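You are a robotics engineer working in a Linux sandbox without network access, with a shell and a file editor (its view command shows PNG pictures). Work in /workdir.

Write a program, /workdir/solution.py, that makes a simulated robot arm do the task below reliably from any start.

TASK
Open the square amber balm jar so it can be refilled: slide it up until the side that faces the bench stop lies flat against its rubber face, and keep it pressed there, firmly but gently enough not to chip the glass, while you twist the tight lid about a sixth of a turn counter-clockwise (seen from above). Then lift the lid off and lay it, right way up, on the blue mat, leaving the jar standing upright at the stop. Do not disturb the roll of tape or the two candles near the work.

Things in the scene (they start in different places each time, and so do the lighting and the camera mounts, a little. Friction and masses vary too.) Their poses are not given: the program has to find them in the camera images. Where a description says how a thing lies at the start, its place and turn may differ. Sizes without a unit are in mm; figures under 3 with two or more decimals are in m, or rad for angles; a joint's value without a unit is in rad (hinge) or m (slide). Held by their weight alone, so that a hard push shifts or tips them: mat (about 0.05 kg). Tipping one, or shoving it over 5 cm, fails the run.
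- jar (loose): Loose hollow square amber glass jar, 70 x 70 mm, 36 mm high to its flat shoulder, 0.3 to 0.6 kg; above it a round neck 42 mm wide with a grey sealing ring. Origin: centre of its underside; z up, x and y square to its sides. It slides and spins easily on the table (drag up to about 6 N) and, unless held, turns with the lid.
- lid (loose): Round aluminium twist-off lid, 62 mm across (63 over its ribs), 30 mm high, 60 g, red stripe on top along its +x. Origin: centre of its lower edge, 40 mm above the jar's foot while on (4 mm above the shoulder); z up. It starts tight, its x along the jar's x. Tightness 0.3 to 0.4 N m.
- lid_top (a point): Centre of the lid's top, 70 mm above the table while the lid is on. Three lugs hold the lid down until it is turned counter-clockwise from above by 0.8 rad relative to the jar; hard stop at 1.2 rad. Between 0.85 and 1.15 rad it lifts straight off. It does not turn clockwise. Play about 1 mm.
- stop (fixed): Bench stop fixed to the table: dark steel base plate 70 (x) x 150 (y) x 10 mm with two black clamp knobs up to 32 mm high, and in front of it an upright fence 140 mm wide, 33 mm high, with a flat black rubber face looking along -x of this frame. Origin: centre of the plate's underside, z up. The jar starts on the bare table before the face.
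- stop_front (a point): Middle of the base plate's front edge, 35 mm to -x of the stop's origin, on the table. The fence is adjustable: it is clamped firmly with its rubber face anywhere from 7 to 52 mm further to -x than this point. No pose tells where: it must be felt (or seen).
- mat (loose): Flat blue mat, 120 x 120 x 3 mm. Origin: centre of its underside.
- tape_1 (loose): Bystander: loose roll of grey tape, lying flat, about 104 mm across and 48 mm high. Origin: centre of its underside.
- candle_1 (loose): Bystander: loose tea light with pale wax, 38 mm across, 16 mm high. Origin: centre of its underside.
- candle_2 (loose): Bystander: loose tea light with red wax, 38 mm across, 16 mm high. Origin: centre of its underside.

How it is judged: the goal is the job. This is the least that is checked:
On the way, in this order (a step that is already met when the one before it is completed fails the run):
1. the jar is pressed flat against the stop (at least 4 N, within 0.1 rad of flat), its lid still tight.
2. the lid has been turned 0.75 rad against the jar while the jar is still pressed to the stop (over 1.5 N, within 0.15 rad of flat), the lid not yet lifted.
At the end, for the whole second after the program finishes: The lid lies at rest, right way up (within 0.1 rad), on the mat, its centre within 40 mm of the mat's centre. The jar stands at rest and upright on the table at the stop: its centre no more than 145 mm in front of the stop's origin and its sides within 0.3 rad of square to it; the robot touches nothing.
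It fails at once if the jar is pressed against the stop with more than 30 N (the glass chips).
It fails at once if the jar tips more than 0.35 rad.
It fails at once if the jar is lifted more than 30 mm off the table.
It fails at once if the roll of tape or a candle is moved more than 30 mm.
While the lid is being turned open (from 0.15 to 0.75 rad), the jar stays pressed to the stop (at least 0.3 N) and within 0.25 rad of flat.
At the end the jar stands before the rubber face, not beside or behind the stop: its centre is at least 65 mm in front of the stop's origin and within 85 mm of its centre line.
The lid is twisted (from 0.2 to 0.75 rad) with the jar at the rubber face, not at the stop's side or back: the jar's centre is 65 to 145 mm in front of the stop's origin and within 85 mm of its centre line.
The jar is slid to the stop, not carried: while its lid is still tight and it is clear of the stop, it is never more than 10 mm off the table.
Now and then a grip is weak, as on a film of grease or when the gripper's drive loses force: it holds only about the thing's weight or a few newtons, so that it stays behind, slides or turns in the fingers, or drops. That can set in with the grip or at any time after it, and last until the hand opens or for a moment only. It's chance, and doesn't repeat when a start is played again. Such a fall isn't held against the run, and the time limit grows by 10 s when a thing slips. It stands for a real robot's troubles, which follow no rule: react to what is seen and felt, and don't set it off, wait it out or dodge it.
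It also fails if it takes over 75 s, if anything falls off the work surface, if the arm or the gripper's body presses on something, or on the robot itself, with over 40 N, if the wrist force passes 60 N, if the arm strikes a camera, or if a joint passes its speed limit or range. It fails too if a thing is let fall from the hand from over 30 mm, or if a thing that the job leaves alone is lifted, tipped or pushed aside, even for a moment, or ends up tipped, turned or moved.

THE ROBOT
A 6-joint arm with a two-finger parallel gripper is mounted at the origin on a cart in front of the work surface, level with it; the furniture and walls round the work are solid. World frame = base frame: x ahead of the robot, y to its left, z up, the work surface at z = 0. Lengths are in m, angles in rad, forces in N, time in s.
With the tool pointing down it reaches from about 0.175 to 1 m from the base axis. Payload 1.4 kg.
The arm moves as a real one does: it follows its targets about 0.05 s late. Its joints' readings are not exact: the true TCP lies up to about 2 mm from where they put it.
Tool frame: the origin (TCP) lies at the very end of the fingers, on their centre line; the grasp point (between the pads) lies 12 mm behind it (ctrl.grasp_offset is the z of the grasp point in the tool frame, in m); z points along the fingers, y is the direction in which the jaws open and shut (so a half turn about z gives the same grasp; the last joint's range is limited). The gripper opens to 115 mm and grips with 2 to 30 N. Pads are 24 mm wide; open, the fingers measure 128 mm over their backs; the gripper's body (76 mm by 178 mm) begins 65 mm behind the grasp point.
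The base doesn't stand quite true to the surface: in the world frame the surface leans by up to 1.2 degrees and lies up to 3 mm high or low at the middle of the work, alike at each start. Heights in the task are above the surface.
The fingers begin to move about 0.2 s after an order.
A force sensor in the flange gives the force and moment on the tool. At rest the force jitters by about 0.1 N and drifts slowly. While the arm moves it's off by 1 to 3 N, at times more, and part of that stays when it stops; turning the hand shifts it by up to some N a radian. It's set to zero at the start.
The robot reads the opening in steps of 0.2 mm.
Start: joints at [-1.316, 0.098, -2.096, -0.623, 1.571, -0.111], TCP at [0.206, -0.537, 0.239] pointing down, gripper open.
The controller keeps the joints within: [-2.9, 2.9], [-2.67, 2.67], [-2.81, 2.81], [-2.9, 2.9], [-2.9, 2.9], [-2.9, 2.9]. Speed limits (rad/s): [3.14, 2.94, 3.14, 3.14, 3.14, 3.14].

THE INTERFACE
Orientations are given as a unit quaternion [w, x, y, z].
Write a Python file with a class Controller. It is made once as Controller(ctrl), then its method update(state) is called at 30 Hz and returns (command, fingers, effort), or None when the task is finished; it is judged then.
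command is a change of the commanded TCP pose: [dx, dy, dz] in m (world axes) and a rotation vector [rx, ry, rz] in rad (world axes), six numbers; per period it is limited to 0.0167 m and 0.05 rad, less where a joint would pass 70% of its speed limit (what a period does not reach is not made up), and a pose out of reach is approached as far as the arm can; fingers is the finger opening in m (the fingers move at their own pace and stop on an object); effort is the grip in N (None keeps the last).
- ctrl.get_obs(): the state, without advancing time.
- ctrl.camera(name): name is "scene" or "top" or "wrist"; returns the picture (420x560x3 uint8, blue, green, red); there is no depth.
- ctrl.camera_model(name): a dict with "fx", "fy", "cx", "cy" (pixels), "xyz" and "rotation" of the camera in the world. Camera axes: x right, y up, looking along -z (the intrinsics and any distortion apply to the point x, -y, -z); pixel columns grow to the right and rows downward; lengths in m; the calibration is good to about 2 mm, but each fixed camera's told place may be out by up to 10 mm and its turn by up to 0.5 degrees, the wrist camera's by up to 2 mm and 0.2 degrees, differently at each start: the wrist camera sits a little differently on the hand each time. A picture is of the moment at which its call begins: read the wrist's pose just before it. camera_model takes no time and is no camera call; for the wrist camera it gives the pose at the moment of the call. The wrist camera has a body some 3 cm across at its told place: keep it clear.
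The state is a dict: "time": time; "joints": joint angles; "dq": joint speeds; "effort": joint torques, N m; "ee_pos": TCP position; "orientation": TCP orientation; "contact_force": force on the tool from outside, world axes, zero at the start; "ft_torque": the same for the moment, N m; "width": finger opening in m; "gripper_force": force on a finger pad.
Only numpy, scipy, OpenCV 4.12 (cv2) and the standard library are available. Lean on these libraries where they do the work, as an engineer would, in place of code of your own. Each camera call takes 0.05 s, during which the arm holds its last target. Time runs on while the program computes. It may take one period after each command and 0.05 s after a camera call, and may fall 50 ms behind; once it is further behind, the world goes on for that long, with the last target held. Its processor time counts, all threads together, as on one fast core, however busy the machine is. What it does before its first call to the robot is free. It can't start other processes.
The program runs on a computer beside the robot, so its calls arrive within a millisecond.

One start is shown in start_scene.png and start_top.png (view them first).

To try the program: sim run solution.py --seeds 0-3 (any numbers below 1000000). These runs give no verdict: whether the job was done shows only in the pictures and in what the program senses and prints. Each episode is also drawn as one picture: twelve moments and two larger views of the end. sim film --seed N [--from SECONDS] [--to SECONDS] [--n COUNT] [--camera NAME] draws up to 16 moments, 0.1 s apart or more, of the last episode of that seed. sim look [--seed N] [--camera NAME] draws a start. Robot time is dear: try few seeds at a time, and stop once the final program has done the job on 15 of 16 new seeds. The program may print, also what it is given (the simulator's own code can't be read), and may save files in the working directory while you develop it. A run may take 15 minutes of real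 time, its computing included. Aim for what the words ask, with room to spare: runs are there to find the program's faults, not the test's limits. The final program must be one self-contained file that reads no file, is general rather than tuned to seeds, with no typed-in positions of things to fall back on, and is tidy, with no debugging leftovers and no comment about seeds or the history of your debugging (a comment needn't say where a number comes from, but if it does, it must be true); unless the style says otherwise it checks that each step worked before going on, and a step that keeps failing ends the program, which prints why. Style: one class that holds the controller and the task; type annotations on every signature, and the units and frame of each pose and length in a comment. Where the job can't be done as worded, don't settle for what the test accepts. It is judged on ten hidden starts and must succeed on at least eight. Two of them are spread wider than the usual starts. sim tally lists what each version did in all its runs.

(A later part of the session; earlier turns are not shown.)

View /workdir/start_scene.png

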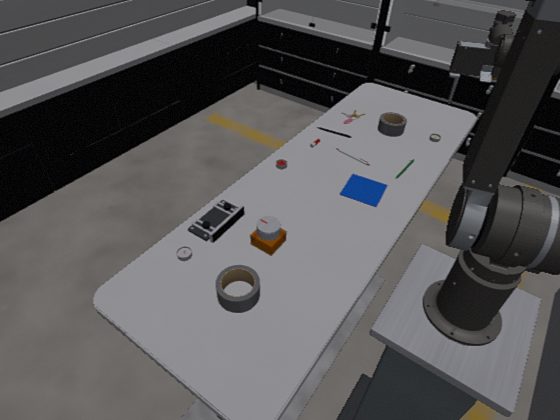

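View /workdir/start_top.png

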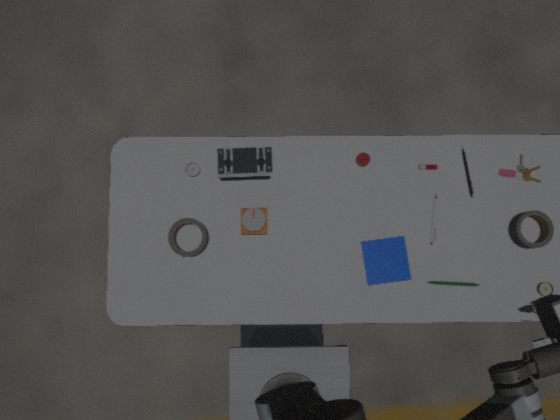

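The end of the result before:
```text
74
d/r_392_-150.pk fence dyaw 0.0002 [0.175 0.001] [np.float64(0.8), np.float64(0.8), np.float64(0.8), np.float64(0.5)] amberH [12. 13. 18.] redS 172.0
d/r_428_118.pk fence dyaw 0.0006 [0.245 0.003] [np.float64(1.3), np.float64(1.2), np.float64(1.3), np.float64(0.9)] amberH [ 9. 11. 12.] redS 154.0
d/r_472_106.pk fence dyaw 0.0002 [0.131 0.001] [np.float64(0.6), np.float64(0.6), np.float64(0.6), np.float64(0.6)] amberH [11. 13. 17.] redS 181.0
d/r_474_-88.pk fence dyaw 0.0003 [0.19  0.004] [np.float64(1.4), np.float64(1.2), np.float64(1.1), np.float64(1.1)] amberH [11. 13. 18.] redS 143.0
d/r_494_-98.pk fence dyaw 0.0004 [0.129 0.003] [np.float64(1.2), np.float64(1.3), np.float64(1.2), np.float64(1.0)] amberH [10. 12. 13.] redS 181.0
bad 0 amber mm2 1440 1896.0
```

```bash
cd /workdir; awk 'length>120{print FILENAME": "FNR": "length}' solution.py; sed -n 1,500p solution.py
```

```text
solution.py: 178: 122
"""Open the balm jar against the bench stop and lay its lid on the mat.

The hand grips the lid from above, slides the jar to the rubber face, and twists while a
force loop keeps the jar pressed there. The wrist camera watches the lid's stripe and the
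jar's outline, so the turn is measured on the things themselves and a slip is noticed.

Units are m, rad, N and s. Positions are in the world (robot base) frame unless a comment
says otherwise. A yaw is a turn about world z, counter-clockwise from world x. The tool
always points down; its yaw is that of its x axis, which is square to the jaws' travel.
"""
from __future__ import annotations

from typing import Any, Generator

import cv2
import numpy as np
from scipy.optimize import least_squares
from scipy.spatial.transform import Rotation
from scipy.stats import siegelslopes

Array = np.ndarray
View = tuple[Array, Array]  # picture, 3x4 projection from world (m) to pixels
Pose = tuple[Array, float]  # position (world, m), yaw (rad)
Steps = Generator[Array, None, Any]  # yields one TCP command per control period

PERIOD = 1 / 30  # s
UP = np.array([0.0, 0.0, 1.0])
ATTEMPTS = 5  # tries of a step before giving up

# Sizes of the things, m. Heights are above the table.
JAR_HALF = 0.035
SHOULDER = 0.036
LID_RADIUS = 0.031
LID_HEIGHT = 0.030
LID_TOP = 0.070
STRIPE_OFFSET = 0.017  # from the lid's centre to the middle of its stripe
PLATE_DEPTH, PLATE_WIDTH, PLATE_HEIGHT = 0.070, 0.150, 0.010
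FENCE_WIDTH = 0.140
MAT_SIDE, MAT_HEIGHT = 0.120, 0.003
EDGE_INSET = 1.0  # pixels by which the amber mask's border lies inside the jar's outline

# Heights of the TCP above the table, m.
SURVEY_HEIGHT = 0.23
HOVER_HEIGHT = 0.105

# Gripping.
GRIP_FORCE = 30.0  # N
FIRM_FORCE = 20.0  # N, the least that counts as a grip
GRIP_DEPTH = 0.023  # m, fingertips below the lid's top
OPEN_WIDTH = 0.090  # m
SHUT_WIDTH = 0.050  # m, narrower than the lid so that the fingers squeeze it
FINGER_DELAY = 0.2  # s
TOUCH_FORCE = 3.5  # N, upward force that counts as touching down
SLIP_SHIFT = 0.0035  # m, and
SLIP_TURN = 0.10  # rad: movement of the lid in the hand that counts as a slip
WATCH_PERIODS = 6  # control periods between looks at the held lid
WRIST_LIMIT = 2.65  # rad, furthest the last joint is planned to go

# Pressing and twisting. The lid's 0.4 N m over the jar's half width needs 11.4 N.
PRESS_FORCE = 16.0  # N, against the rubber face while twisting
HOLD_FORCE = 8.0  # N, against the rubber face while the grip is renewed
DOWN_SHARE = 0.4  # downward force per pressing force, against tipping over the fence
YIELD = np.array([2e-5, 2e-5, 1.3e-5])  # m per period and N of force error, world axes
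YIELD_STEP = 0.00025  # m per period, at most
OPEN_TURN = 1.02  # rad, lid against jar
TURN_TOLERANCE = 0.04  # rad
TWIST_SPEED = 0.45  # rad/s
FLAT = 0.06  # rad, jar against rubber face
STAND_OFF = 0.006  # m, gap to the rubber face at which sliding gives way to feeling
OFF_MIDDLE = 0.018  # m, how far to the side of the face's middle the jar may be brought
LIFT = 0.040  # m, takes the lid clear of the jar's neck


class Controller:
    """The task as a generator of TCP commands, with its perception and motion helpers."""

    def __init__(self, ctrl: Any) -> None:
        self.ctrl = ctrl
        self.state: dict[str, Any] = ctrl.get_obs()
        self.position: Array = self.state["ee_pos"].copy()  # commanded TCP (world, m)
        self.yaw: float = self.tool_yaw()  # commanded tool yaw, rad
        self.fingers: float = self.state["width"]  # commanded opening, m

        self.free_readings: list[tuple[float, Array]] | None = []  # tool yaw, force (world, N)
        self.force_offset = np.zeros(3)  # N, world axes
        self.tool_offset = np.zeros(3)  # N, the part that turns with the tool, at yaw zero

        self.jar = np.zeros(3)  # centre of the jar's foot (world, m)
        self.jar_yaw = 0.0  # rad, towards the side that faces the stop
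        self.turn = 0.0  # rad, lid against jar
        self.face = np.zeros(3)  # middle of the rubber face's foot (world, m)
        self.stop_yaw = 0.0  # rad, from the jar into the rubber face
        self.mat = np.zeros(3)  # centre of the mat's top (world, m)

        self.grip_width = 0.0  # m, opening with the lid gripped
        self.grip_camera = np.zeros((3, 4))  # wrist projection when the lid was gripped
        self.grip_stripe: Pose = (np.zeros(3), 0.0)  # the stripe at that moment
        self.steps = self.run()

    def update(self, state: dict[str, Any]) -> tuple[Array, float, float] | None:
        self.state = state
        if self.free_readings is not None:
            self.free_readings.append((self.tool_yaw(), state["contact_force"]))
        try:
            return next(self.steps), self.fingers, GRIP_FORCE
        except StopIteration:
            return None

    # ---------------------------------------------------------------------- task

    def run(self) -> Steps:
        try:
            yield from self.survey()
            holding = yield from self.open_jar()
            yield from self.put_lid_on_mat(holding)
            self.report("done: the jar is open at the stop and its lid lies on the mat")
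        except RuntimeError as error:
            self.report(f"giving up: {error}")

    def report(self, message: str) -> None:
        print(f"{self.state['time']:5.1f} s  {message}")

    def survey(self) -> Steps:
        """Find the things, roughly from above and then closely, and calibrate the force."""
        for _ in range(ATTEMPTS):
            top = self.look("top")
            jar, mat = self.spot_jar(top), self.spot_mat(top)
            stop = None if jar is None else self.spot_stop(top, jar)
            if stop is not None and mat is not None:
                break
            yield from self.wait(0.1)
        else:
            raise RuntimeError("the top camera does not show the jar, the stop and the mat")

        origin, yaw = stop
        for attempt in range(ATTEMPTS):
            # The camera must be on the jar's side of the fence to see the face's foot.
            viewpoint = origin - 0.145 * self.heading(yaw) + (SURVEY_HEIGHT + 0.02 * attempt) * UP
            yield from self.aim_camera(viewpoint, yaw - np.pi / 2)
            fence = self.fit_fence(self.look("wrist"), origin, yaw)
            if fence is not None:
                break
        else:
            raise RuntimeError("the wrist camera does not show the rubber face")
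        self.face, self.stop_yaw = fence

        self.jar, self.jar_yaw = jar, self.stop_yaw
        yield from self.find_jar(self.stop_yaw - np.pi / 2 + OPEN_TURN / 2)
        self.mat = mat + (self.jar - jar)  # the top camera's error is much the same at both
        yield from self.move(self.jar + HOVER_HEIGHT * UP, self.reachable(self.jar, self.yaw - OPEN_TURN))
        self.calibrate_force()

    def open_jar(self) -> Steps:
        """Slide the jar to the stop, twist the lid open and lift it off; True if it is then in the hand."""
        for _ in range(ATTEMPTS):
            opened = ((yield from self.grip_lid_on_jar()) and (yield from self.slide_jar())
                      and (yield from self.twist_lid()))
            if opened and (yield from self.lift_lid()):
                return True
            yield from self.let_go()
            if opened and np.linalg.norm((yield from self.find_lid()) - self.jar - LID_TOP * UP) > 0.012:
                return self.failed("the lid lies loose, off its seat")
        raise RuntimeError("the lid could not be taken off the jar")

    def find_jar(self, yaw: float) -> Steps:
        """Hover over the jar at a tool yaw (rad) and measure its pose and its lid's turn."""
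        for attempt in range(ATTEMPTS):
            yield from self.move(self.jar + (HOVER_HEIGHT + 0.02 * attempt) * UP, yaw)
            if self.measure_jar(self.look("wrist"), free_height=True):
                return
        raise RuntimeError("the wrist camera does not show the jar with its lid")

    def grip_lid_on_jar(self) -> Steps:
        """Grip the lid so that the jaws point at the stop halfway through the twist."""
        self.fingers = OPEN_WIDTH
        yaw = self.jar_yaw - np.pi / 2 - OPEN_TURN / 2 + self.turn
        squaring = min(self.stop_yaw - self.jar_yaw, 0.0)
        yield from self.find_jar(max(self.reachable(self.jar, yaw), self.reachable(self.face, yaw + squaring) - squaring))
        return (yield from self.grip_lid(self.jar + LID_TOP * UP, 0.035))

    def grip_lid(self, top: Array, speed: float) -> Steps:
        """Come down at `speed` m/s on the lid with its top centre at `top` (world, m); True if it is gripped."""
        goal = top - GRIP_DEPTH * UP
        yield from self.move(np.append(top[:2], self.jar[2] + LID_TOP + 0.012), self.yaw)
        for _ in range(2):  # the second pass takes up what joint friction left of the first
            for position, yaw in self.path(self.position + goal - self.state["ee_pos"], self.yaw, speed):
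                if self.force()[2] > 6.0:
                    return self.failed("the fingers met something on the way down")
                yield from self.step(position, yaw)
            yield from self.wait(0.2)
        self.fingers = SHUT_WIDTH
        for _ in range(round(1.5 / PERIOD)):
            if self.state["gripper_force"] > FIRM_FORCE:
                break
            yield from self.wait(PERIOD)
        yield from self.wait(0.15)
        return self.note_grip() or self.failed("the fingers have no firm hold of the lid")

    def slide_jar(self) -> Steps:
        """Slide the jar until it stands square, just before the rubber face."""
        for _ in range(ATTEMPTS):
            if not self.watch_jar():
                return False
            skew = self.stop_yaw - self.jar_yaw
            if self.jar_at_stop(STAND_OFF + 0.004, FLAT / 2):
                return True
            along_face = self.heading(self.stop_yaw + np.pi / 2)
            aside = np.clip((self.jar - self.face) @ along_face, -OFF_MIDDLE, OFF_MIDDLE)
            goal = self.face + aside * along_face - (JAR_HALF + STAND_OFF) * self.heading(self.stop_yaw)
            shift = (goal - self.jar) * [1, 1, 0]
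            for count, (position, yaw) in enumerate(self.path(self.position + shift, self.yaw + skew, 0.05, 0.4), 1):
                if not self.grip_firm() or (count % WATCH_PERIODS == 0 and not self.watch_jar()):
                    return False
                if np.linalg.norm(self.force()[:2]) > PRESS_FORCE:
                    return self.failed("the jar met something on its way to the stop")
                position[2] = self.position[2] + self.give(-1.5 * UP)[2]
                yield from self.step(position, yaw)
            yield from self.wait(0.2)
        return self.failed("the jar does not come square to the stop")

    def twist_lid(self) -> Steps:
        """Press the jar to the stop and turn the lid open, renewing a grip that slips."""
        if abs(OPEN_TURN - self.turn) < 2 * TURN_TOLERANCE:
            return True
        for renewals_left in (2, 1, 0):
            if (yield from self.press_jar()) and (yield from self.turn_lid()):
                self.report(f"the lid is turned {self.turn:.2f} rad")
                return True
            yield from self.wait(0.1)
            self.measure_jar(self.look("wrist"), free_height=False)
            mid_twist = 0.05 < self.turn < 0.9 and self.jar_at_stop(STAND_OFF, 2 * FLAT)
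            if not (mid_twist and renewals_left and (yield from self.renew_grip())):
                break
        return False

    def pressing(self) -> Array:
        """The force (world, N) to put on the lid: into the stop, and down as that builds up."""
        normal = self.heading(self.stop_yaw)
        pressed = np.clip(-self.force() @ normal, 4.0, PRESS_FORCE)
        return PRESS_FORCE * normal - DOWN_SHARE * pressed * UP

    def press_jar(self) -> Steps:
        """Feel for the rubber face; True once the jar lies flat on it with the full force."""
        normal = self.heading(self.stop_yaw)
        steady = 0
        for count in range(1, round(6.0 / PERIOD)):
            if not self.grip_firm() or (count % WATCH_PERIODS == 0 and not self.watch_jar()):
                return False
            steady = steady + 1 if abs(self.force() @ normal + PRESS_FORCE) < 2.5 else 0
            if steady * PERIOD > 0.3 and self.jar_at_stop(STAND_OFF, FLAT):
                return True
            yield from self.step(self.position + self.give(self.pressing()), self.yaw)
        return self.failed("the jar does not press flat on the stop")

    def turn_lid(self) -> Steps:
        """Turn the lid about its own axis, as long as the jar is pressed; True once it is open."""
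        normal = self.heading(self.stop_yaw)
        speed = 0.0  # rad/s
        for _ in range(round(10.0 / (WATCH_PERIODS * PERIOD))):
            if not self.watch_jar():
                return False
            if not self.jar_at_stop(STAND_OFF, 2 * FLAT):
                return self.failed("the jar turns with the lid")
            if abs(OPEN_TURN - self.turn) < TURN_TOLERANCE and abs(speed) < 0.4 * TWIST_SPEED:
                return True
            goal = self.tool_yaw() + OPEN_TURN - self.turn
            off_centre = (self.jar - self.state["ee_pos"]) @ self.heading(self.yaw)  # m, along tool x
            for _ in range(WATCH_PERIODS):
                if not self.grip_firm():
                    return False
                pressed = abs(self.force() @ normal + PRESS_FORCE) < 4.0
                wanted = np.clip(4.0 * (goal - self.yaw), -TWIST_SPEED, TWIST_SPEED) if pressed else 0.0
                speed += np.clip(wanted - speed, -0.1, 0.05)
                swing = -off_centre * speed * PERIOD * self.heading(self.yaw + np.pi / 2)
                yield from self.step(self.position + swing + self.give(self.pressing()), self.yaw + speed * PERIOD)
        return self.failed("the lid does not turn")

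    def renew_grip(self) -> Steps:
        """Open the hand a little and shut it again while the rear finger keeps the jar pressed."""
        if abs((self.jar - self.state["ee_pos"]) @ self.heading(self.yaw)) > 0.009:
            return self.failed("the lid has slid to the edge of the pads")
        self.report("renewing the grip with the jar kept pressed")
        jaws = self.heading(self.yaw + np.pi / 2)  # from the rear finger to the front one
        widen = np.linspace(0.0, 0.010, 45)  # m
        widenings = np.concatenate([np.zeros(12), widen, np.full(9, widen[-1]), widen[::-1], np.zeros(9)])
        followed = np.concatenate([np.zeros(round(FINGER_DELAY / PERIOD) - 2), widenings])
        start, eased = self.position, 0.0  # eased: m along the jaws, from the force loop
        for widening, follow in zip(widenings, followed):
            self.fingers = self.grip_width + widening
            eased = min(eased + self.give(HOLD_FORCE * jaws) @ jaws, 0.002)
            yield from self.step(start + (follow / 2 + eased) * jaws, self.yaw)
        self.fingers = SHUT_WIDTH
        yield from self.wait(FINGER_DELAY + 0.15)
        return self.note_grip() or self.failed("the fingers have no firm hold of the lid")

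    def unload(self, duration: float) -> Steps:
        """Give way, for at most `duration` s, until the held lid bears on next to nothing."""
        for _ in range(round(duration / PERIOD)):
            if np.linalg.norm(self.force()) < 1.5:
                return
            yield from self.step(self.position + self.give(np.zeros(3)), self.yaw)

    def raise_lid(self, height: float) -> Steps:
        """Raise the TCP to a world height (m), giving way sideways; True if the lid comes along."""
        for count, (position, yaw) in enumerate(self.path(np.append(self.position[:2], height), self.yaw, 0.03), 1):
            if not self.grip_firm() or (count % WATCH_PERIODS == 0 and not self.lid_in_hand(self.look("wrist"))):
                return False
            position[:2] = self.position[:2] + self.give(np.zeros(3))[:2]
            yield from self.step(position, yaw)
        yield from self.wait(0.15)
        return self.grip_firm() and self.lid_in_hand(self.look("wrist"))

    def lower_lid(self, high: float, low: float) -> Steps:
        """Lower the lid until it is felt to touch, as expected between the TCP's world heights `high` and `low` (m)."""
        while self.force()[2] < TOUCH_FORCE and self.state["ee_pos"][2] > low and self.fingers_full():
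            speed = np.clip(2.5 * (self.state["ee_pos"][2] - high), 0.01, 0.07)  # m/s
            yield from self.step(self.position - speed * PERIOD * UP, self.yaw)
        yield from self.unload(0.5)

    def lift_lid(self) -> Steps:
        """Lift the lid off the neck; True if it came along and the jar stayed. Otherwise it is put back."""
        yield from self.unload(1.6)
        seat = self.state["ee_pos"][2]  # world height of the TCP, m
        for lift in (0.4 * LIFT, LIFT):
            if not ((yield from self.raise_lid(seat + lift)) and self.jar_left_standing(0.6 * lift)):
                yield from self.lower_lid(seat + 0.7 * LIFT, seat)
                return False
        return True

    def put_lid_on_mat(self, holding: bool) -> Steps:
        """Lay the lid on the mat, picking it up again if it ends anywhere else."""
        for _ in range(ATTEMPTS):
            if holding:
                yield from self.carry_lid_to_mat()
            yield from self.let_go()
            top = yield from self.find_lid()
            lies_low = top[2] < self.mat[2] + LID_HEIGHT + 0.012
            if lies_low and np.linalg.norm((top - self.mat)[:2]) < 0.025:
                return
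            self.report("the lid is not on the middle of the mat: picking it up")
            holding = yield from self.pick_lid_up(top)
        raise RuntimeError("the lid could not be laid on the mat")

    def carry_lid_to_mat(self) -> Steps:
        """Carry the lid over the mat and set it down; stops where the lid falls, if it does."""
        above = np.append(self.mat[:2], self.position[2])
        for pose in self.path(above, self.reachable(above, self.yaw), 0.2):
            if not self.fingers_full():
                self.report("the lid fell from the hand")
                return
            yield from self.step(*pose)
        touch = self.mat[2] + LID_HEIGHT - GRIP_DEPTH  # world height of the TCP, m
        yield from self.lower_lid(touch + 0.012, touch - 0.02)

    def let_go(self) -> Steps:
        """Open the hand and rise clear of the things."""
        if self.fingers < OPEN_WIDTH:
            self.fingers = OPEN_WIDTH
            yield from self.wait(FINGER_DELAY + 0.35)
        yield from self.move(np.append(self.position[:2], self.jar[2] + HOVER_HEIGHT), self.yaw, 0.1)

    def find_lid(self) -> Steps:
        """Find the loose lid; returns the centre of its top (world, m)."""
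        level = self.mat[2] + LID_HEIGHT
        for spot in (self.position, self.mat, self.jar):
            spot = np.append(spot[:2], level)
            yield from self.aim_camera(np.append(spot[:2], self.jar[2] + SURVEY_HEIGHT), self.yaw)
            far_view = self.look("wrist")
            far = self.find_stripe(far_view, spot, 0.3)
            if far is None:
                continue
            yield from self.move(np.append(far[0][:2], self.jar[2] + HOVER_HEIGHT), self.yaw)
            view = self.look("wrist")
            near = self.find_stripe(view, far[0], 0.04)
            if near is None:
                continue
            pixels = [self.project(v, s[0][None]).T for v, s in ((far_view, far), (view, near))]
            point = cv2.triangulatePoints(far_view[1], view[1], *pixels)[:, 0]
            ends = [point[:3] / point[3] + side * STRIPE_OFFSET * self.heading(near[1]) for side in (-1, 1)]
            return max(ends, key=lambda top: self.rim_contrast(view, top))
        raise RuntimeError("the lid is not to be seen right way up")

    def pick_lid_up(self, top: Array) -> Steps:
        """Grip the loose lid whose top centre is `top` (world, m) and raise it to carrying height."""
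        nearest = min((self.jar, self.face), key=lambda thing: np.linalg.norm((thing - top)[:2]))
        away = np.arctan2(top[1] - nearest[1], top[0] - nearest[0])  # the fingers pass to either side
        bearing = np.arctan2(top[1], top[0])
        yaw = bearing - np.pi / 2 + self.wrap(away - bearing + np.pi / 2, np.pi)
        yield from self.move(self.position, self.reachable(top, yaw))
        height = max(top[2] + 0.003, self.jar[2] + LID_HEIGHT)  # world, m; errs high to spare the table
        if not (yield from self.grip_lid(np.append(top[:2], height), 0.014)):
            return False
        start = self.state["ee_pos"][2]  # world height of the TCP, m
        if (yield from self.raise_lid(max(start + 0.7 * LIFT, self.jar[2] + LID_TOP - GRIP_DEPTH + LIFT))):
            return True
        yield from self.lower_lid(start + 0.015, start)
        return False

    # -------------------------------------------------------------------- checks

    def failed(self, reason: str) -> bool:
        self.report(reason)
        return False

    def note_grip(self) -> bool:
        """Remember how the lid sits in the hand; False if the hand does not squeeze it."""
        self.grip_width = self.state["width"]
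        view = self.look("wrist")
        stripe = self.find_stripe(view, self.state["ee_pos"] + GRIP_DEPTH * UP, 0.035)
        if stripe is None or abs(self.grip_width - 2 * LID_RADIUS) > 0.004:
            return False
        self.grip_camera, self.grip_stripe = view[1], stripe
        return self.grip_firm()

    def grip_firm(self) -> bool:
        """Whether the fingers still squeeze the lid as they did."""
        width, force = self.state["width"], self.state["gripper_force"]
        if abs(width - self.grip_width) < 0.0015 and force > FIRM_FORCE:
            return True
        return self.failed(f"the grip gave way ({1000 * width:.1f} mm, {force:.0f} N)")

    def fingers_full(self) -> bool:
        """Whether the lid is still between the fingers, however weakly held."""
        return self.state["width"] > self.grip_width - 0.005

    def lid_in_hand(self, view: View) -> bool:
        """Whether a wrist picture shows the stripe where it was when the lid was gripped."""
        middle, line = self.grip_stripe
        stripe = self.find_stripe((view[0], self.grip_camera), middle, SLIP_SHIFT)
        if stripe is not None and abs(self.wrap(stripe[1] - line, np.pi)) < SLIP_TURN:
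            return True
        return self.failed("the lid slipped in the fingers")

    def watch_jar(self) -> bool:
        """Measure the jar under the hand; False if it is lost or the lid has slipped."""
        view = self.look("wrist")
        seen = self.measure_jar(view, free_height=False)
        return self.lid_in_hand(view) and (seen or self.failed("the jar is not seen under the hand"))

    def jar_left_standing(self, rise: float) -> bool:
        """Whether the jar is seen at the stop, less than `rise` m above where it stood."""
        jar = self.fit_jar(self.look("wrist"), self.jar, self.jar_yaw, free_height=True)
        if jar is None or jar[0][2] > self.jar[2] + rise:
            return self.failed("the jar is not seen to stay on the table")
        self.jar[:2], self.jar_yaw = jar[0][:2], jar[1]
        return self.jar_at_stop(2 * STAND_OFF, 2 * FLAT) or self.failed("the jar has left the stop")

    def jar_at_stop(self, gap: float, skew: float) -> bool:
        """Whether the jar's whole side is within `gap` m and `skew` rad of the rubber face."""
        offset = self.face - self.jar
        return bool(abs(offset @ self.heading(self.stop_yaw) - JAR_HALF) < gap
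                    and abs(offset @ self.heading(self.stop_yaw + np.pi / 2)) < FENCE_WIDTH / 2 - JAR_HALF
                    and abs(self.jar_yaw - self.stop_yaw) < skew)

    # ---------------------------------------------------------- motion and force

    def tool_yaw(self) -> float:
        """Measured tool yaw, rad."""
        x, y, _ = self.rotation(self.state["orientation"]).apply([1.0, 0.0, 0.0])
        bearing = np.arctan2(self.state["ee_pos"][1], self.state["ee_pos"][0])
        return bearing + self.wrap(np.arctan2(y, x) - bearing)

    def reachable(self, position: Array, yaw: float) -> float:
        """The tool yaw (rad) nearest to `yaw` that leaves the last joint room at `position` (world, m)."""
        here = self.state["ee_pos"]
        swing = np.arctan2(position[1], position[0]) - np.arctan2(here[1], here[0])
        return max(yaw, self.tool_yaw() + self.state["joints"][5] + swing - WRIST_LIMIT)

    def step(self, position: Array, yaw: float) -> Steps:
        """Command a TCP position (world, m) and tool yaw (rad) for one period."""
        command = np.concatenate([position - self.position, (yaw - self.yaw) * UP])
        self.position, self.yaw = position, yaw
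        yield command

    def wait(self, duration: float) -> Steps:
        for _ in range(round(duration / PERIOD)):
            yield np.zeros(6)

    def path(self, position: Array, yaw: float, speed: float, turn_speed: float = 0.8) -> list[Pose]:
        """Smooth straight path to a TCP position (world, m) and yaw at mean speeds in m/s and rad/s."""
        shift, turn = position - self.position, yaw - self.yaw
        duration = max(np.linalg.norm(shift) / speed, abs(turn) / turn_speed, 0.25)
        shares = (1 - np.cos(np.linspace(0, np.pi, round(duration / PERIOD) + 1)[1:])) / 2
        return [(self.position + share * shift, self.yaw + share * turn) for share in shares]

    def move(self, position: Array, yaw: float, speed: float = 0.22) -> Steps:
        """Move through free space to a TCP position (world, m) and yaw (rad), and settle."""
        for _ in range(ATTEMPTS):
            for pose in self.path(position, yaw, speed):
                yield from self.step(*pose)
            yield from self.wait(0.25)
            if np.linalg.norm(self.state["ee_pos"] - position) < 0.008 and abs(self.tool_yaw() - yaw) < 0.04:
                return
            self.position, self.yaw = self.state["ee_pos"].copy(), self.tool_yaw()  # the arm fell short
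        raise RuntimeError(f"the arm does not reach {position.round(3)}")

    def aim_camera(self, point: Array, yaw: float) -> Steps:
        """Bring the wrist camera over `point` (world, m) with the TCP at the point's height."""
        yaw = self.reachable(point, yaw)
        offset = (self.ctrl.camera_model("wrist")["xyz"] - self.state["ee_pos"]) * [1, 1, 0]
```

```bash
cd /workdir; python3 - <<'E'
s=open('solution.py').read()
def rep(a,b):
    global s
    assert s.count(a)==1,(a,s.count(a)); s=s.replace(a,b)
rep('''        squaring = min(self.stop_yaw - self.jar_yaw, 0.0)
        yield from self.find_jar(max(self.reachable(self.jar, yaw), self.reachable(self.face, yaw + squaring) - squaring))
''','''        skew = self.stop_yaw - self.jar_yaw  # rad, to be turned on the way to the stop
        yield from self.find_jar(max(self.reachable(self.jar, yaw), self.reachable(self.face, yaw + skew) - skew))
''')
rep("@ jaws, 0.002)","@ jaws, 0.001)")
rep("        widen = np.linspace(0.0, 0.010, 45)  # m\n","        # The opening is ramped, one entry a period, so that the arm can follow the rear finger.\n        widen = np.linspace(0.0, 0.010, 45)  # m\n")
rep('''SLIP_SHIFT = 0.0035  # m, and
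SLIP_TURN = 0.10  # rad: movement of the lid in the hand that counts as a slip''','''SLIP_SHIFT = 0.0035  # m, shift of the lid in the hand that counts as a slip
SLIP_TURN = 0.10  # rad, turn of the lid in the hand that counts as a slip''')
rep('''"""Bring the wrist camera over `point` (world, m) with the TCP at the point's height."""''','''"""Bring the wrist camera about over `point` (world, m), with the TCP at the point's height."""''')
rep("the part that turns with the tool, at yaw zero","the part that turns with the tool, world axes at yaw zero")
open('solution.py','w').write(s)
E
sim run solution.py --seeds 2000-2007
```

```text
seed 2000: stopped at 75.00 s: out of time (75.0 s, 0.09 s of it while the program computed)
  peaks (forces smoothed over 0.04 s; joint_speed as a share of its limit): {'wrist_N': 19.71, 'joint_speed': 0.4}
  printed:
     15.1 s  the jar is not seen under the hand
     15.2 s  renewing the grip with the jar kept pressed
     20.1 s  the jar is not seen under the hand
     20.2 s  renewing the grip with the jar kept pressed
     24.8 s  the jar is not seen under the hand
     30.8 s  the jar is not seen under the hand
     31.0 s  renewing the grip with the jar kept pressed
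     35.6 s  the jar is not seen under the hand
     35.7 s  renewing the grip with the jar kept pressed
     40.8 s  the jar is not seen under the hand
     46.3 s  the jar is not seen under the hand
     46.4 s  renewing the grip with the jar kept pressed
     51.8 s  the jar is not seen under the hand
     51.9 s  renewing the grip with the jar kept pressed
     57.6 s  the jar is not seen under the hand
     63.0 s  the jar is not seen under the hand
     63.2 s  renewing the grip with the jar kept pressed
     67.8 s  the jar is not seen under the hand
     67.9 s  renewing the grip with the jar kept pressed
     72.8 s  the jar is not seen under the hand
seed 2001: ran (31.52 s, 0.09 s of it while the program computed)
  peaks (forces smoothed over 0.04 s; joint_speed as a share of its limit): {'wrist_N': 19.22, 'joint_speed': 0.43}
  printed:
     17.8 s  the lid is turned 1.00 rad
     30.2 s  done: the jar is open at the stop and its lid lies on the mat
seed 2002: ran (30.83 s, 0.08 s of it while the program computed)
  peaks (forces smoothed over 0.04 s; joint_speed as a share of its limit): {'wrist_N': 18.89, 'joint_speed': 0.42}
  printed:
     17.5 s  the lid is turned 1.00 rad
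     29.5 s  done: the jar is open at the stop and its lid lies on the mat
seed 2003: ran (31.58 s, 0.08 s of it while the program computed)
  peaks (forces smoothed over 0.04 s; joint_speed as a share of its limit): {'wrist_N': 19.17, 'joint_speed': 0.48}
  printed:
     18.3 s  the lid is turned 1.00 rad
     30.2 s  done: the jar is open at the stop and its lid lies on the mat
seed 2004: ran (30.87 s, 0.08 s of it while the program computed)
  peaks (forces smoothed over 0.04 s; joint_speed as a share of its limit): {'wrist_N': 19.14, 'joint_speed': 0.45}
  printed:
     18.2 s  the lid is turned 1.00 rad
     29.5 s  done: the jar is open at the stop and its lid lies on the mat
seed 2005: ran (37.01 s, 0.07 s of it while the program computed)
  peaks (forces smoothed over 0.04 s; joint_speed as a share of its limit): {'wrist_N': 18.58, 'joint_speed': 0.49}
  printed:
     10.3 s  the grip gave way (60.9 mm, 17 N)
     23.5 s  the lid is turned 1.00 rad
     35.7 s  done: the jar is open at the stop and its lid lies on the mat
seed 2006: ran (31.89 s, 0.09 s of it while the program computed)
  peaks (forces smoothed over 0.04 s; joint_speed as a share of its limit): {'wrist_N': 18.73, 'joint_speed': 0.47}
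  printed:
     18.4 s  the lid is turned 1.00 rad
     30.5 s  done: the jar is open at the stop and its lid lies on the mat
seed 2007: ran (31.18 s, 0.08 s of it while the program computed)
  peaks (forces smoothed over 0.04 s; joint_speed as a share of its limit): {'wrist_N': 18.55, 'joint_speed': 0.43}
  printed:
     17.8 s  the lid is turned 1.00 rad
     29.8 s  done: the jar is open at the stop and its lid lies on the mat
seed 2000 drawn, picture: /workdir/pics/film_36_2000.png
seed 2001 drawn, picture: /workdir/pics/film_36_2001.png
seed 2002 drawn, picture: /workdir/pics/film_36_2002.png
seed 2003 drawn, picture: /workdir/pics/film_36_2003.png
seed 2004 drawn, picture: /workdir/pics/film_36_2004.png
seed 2005 drawn, picture: /workdir/pics/film_36_2005.png
seed 2006 drawn, picture: /workdir/pics/film_36_2006.png
seed 2007 drawn, picture: /workdir/pics/film_36_2007.png
8 run
```

```bash
cd /workdir; cat > hook_c.py <<'E'
_fj=Base.fit_jar
def fit_jar(s,view,foot,yaw,free_height):
    r=_fj(s,view,foot,yaw,free_height)
    if r is None:
        s.__dict__.setdefault('bad',[]).append((view,foot.copy(),yaw,free_height)); pickle.dump(s.bad,open('d/bad.pk','wb'))
        if len(s.bad)>2: raise RuntimeError('enough')
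    return r
Controller.fit_jar=fit_jar
E
cat solution.py dev_tail.py hook_c.py > dev.py; sim run dev.py --seeds 2000; cat > an8.py <<'E'
import pickle,cv2,numpy as np
from solution import *
c=Controller.__new__(Controller);o=[]
for v,foot,yaw,fh in pickle.load(open('d/bad.pk','rb'))[:2]:
    im=cv2.resize(np.clip(v[0]*1.6,0,255).astype(np.uint8)[100:380,80:380],None,fx=3,fy=3,interpolation=cv2.INTER_NEAREST)
    m=cv2.resize(c.colour(v[0],'amber')[100:380,80:380],None,fx=3,fy=3,interpolation=cv2.INTER_NEAREST); im[cv2.Canny(m,1,1)>0]=(0,255,0)
    cv2.polylines(im,[np.int32((c.jar_outline(v,foot,yaw)-[80,100])*3+1)],True,(255,0,0)); o.append(im); print(foot,yaw)
cv2.imwrite('m.png',np.hstack(o))
E
python3 an8.py
```

View /workdir/m.png

```text
seed 2000: ran (18.01 s, 0.33 s of it while the program computed)
  peaks (forces smoothed over 0.04 s; joint_speed as a share of its limit): {'wrist_N': 18.02, 'joint_speed': 0.4}
  printed:
    id 463_142
    measure failed 16.2917 False
     16.3 s  the jar is not seen under the hand
     16.4 s  giving up: enough
seed 2000 drawn, picture: /workdir/pics/film_37_2000.png
1 run
[ 0.53221288  0.11782736 -0.00399669] -3.0858442953202236
[ 0.53221288  0.11782736 -0.00399669] -0.02192246181029882
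```

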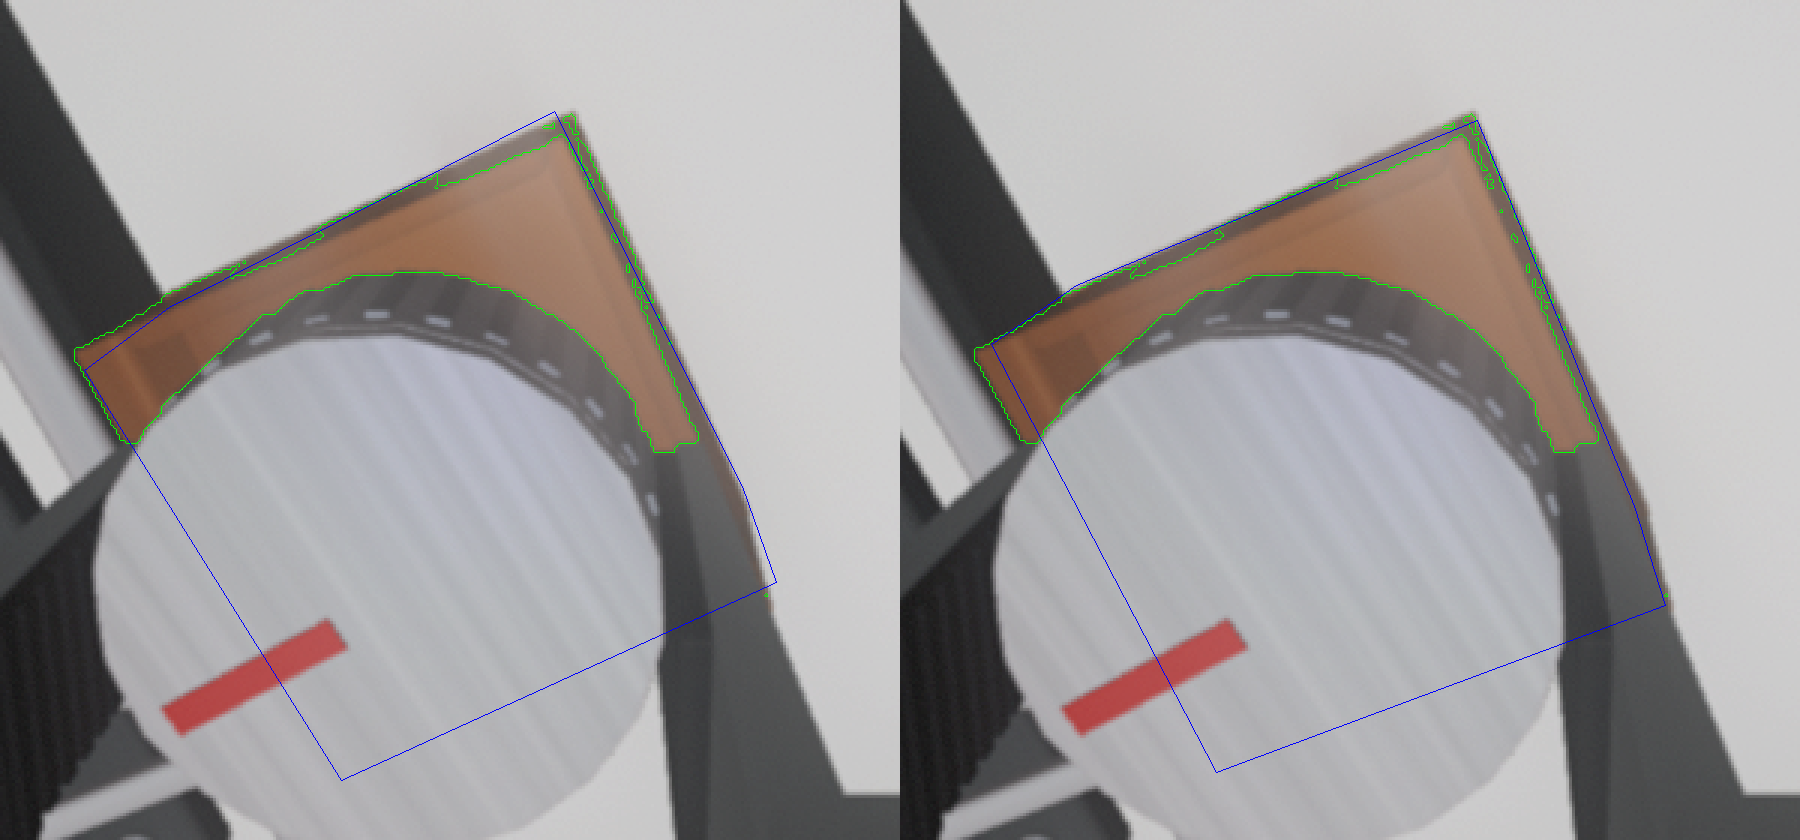

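```bash
cd /workdir; cat > an9.py <<'E'
import pickle,cv2,glob,numpy as np
from solution import *
def wb(p):
    t=np.maximum(np.percentile(p[::8,::8],85,axis=(0,1)),1.);return cv2.transform(p,np.diag(t.mean()/t))
ims=[pickle.load(open('d/bad.pk','rb'))[0][0][0]]
for f in sorted(glob.glob('d/r_*.pk')):
    P=pickle.load(open(f,'rb'))[1]; ims.append(wb(cv2.imdecode(P[2 if '463' in f else 16][1][0],1)))
print(ims[0][140:156,248].tolist()); print(ims[0][215,296:312].tolist())
o=[]
for im in ims[:6]:
    f=cv2.GaussianBlur(im.astype(np.float32),(3,3),0); d=f[...,2]-f[...,0]
    o.append(cv2.applyColorMap(np.clip((d+5)*8,0,255).astype(np.uint8),cv2.COLORMAP_JET))
cv2.imwrite('m.png',np.vstack([np.hstack(o[:3]),np.hstack(o[3:6])]))
E
python3 an9.py
```

View /workdir/m.png

```text
[[124, 124, 127], [124, 124, 126], [123, 124, 126], [123, 124, 126], [123, 124, 126], [120, 122, 124], [110, 111, 115], [89, 92, 97], [75, 78, 86], [73, 76, 85], [71, 76, 84], [73, 77, 85], [71, 76, 84], [73, 78, 89], [74, 81, 96], [76, 85, 104]]
[[65, 77, 98], [64, 76, 96], [61, 71, 88], [60, 66, 78], [58, 62, 71], [57, 62, 72], [59, 63, 72], [59, 63, 73], [63, 67, 77], [86, 89, 94], [113, 115, 117], [125, 124, 126], [125, 126, 127], [126, 126, 127], [125, 125, 127], [126, 127, 128]]
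```

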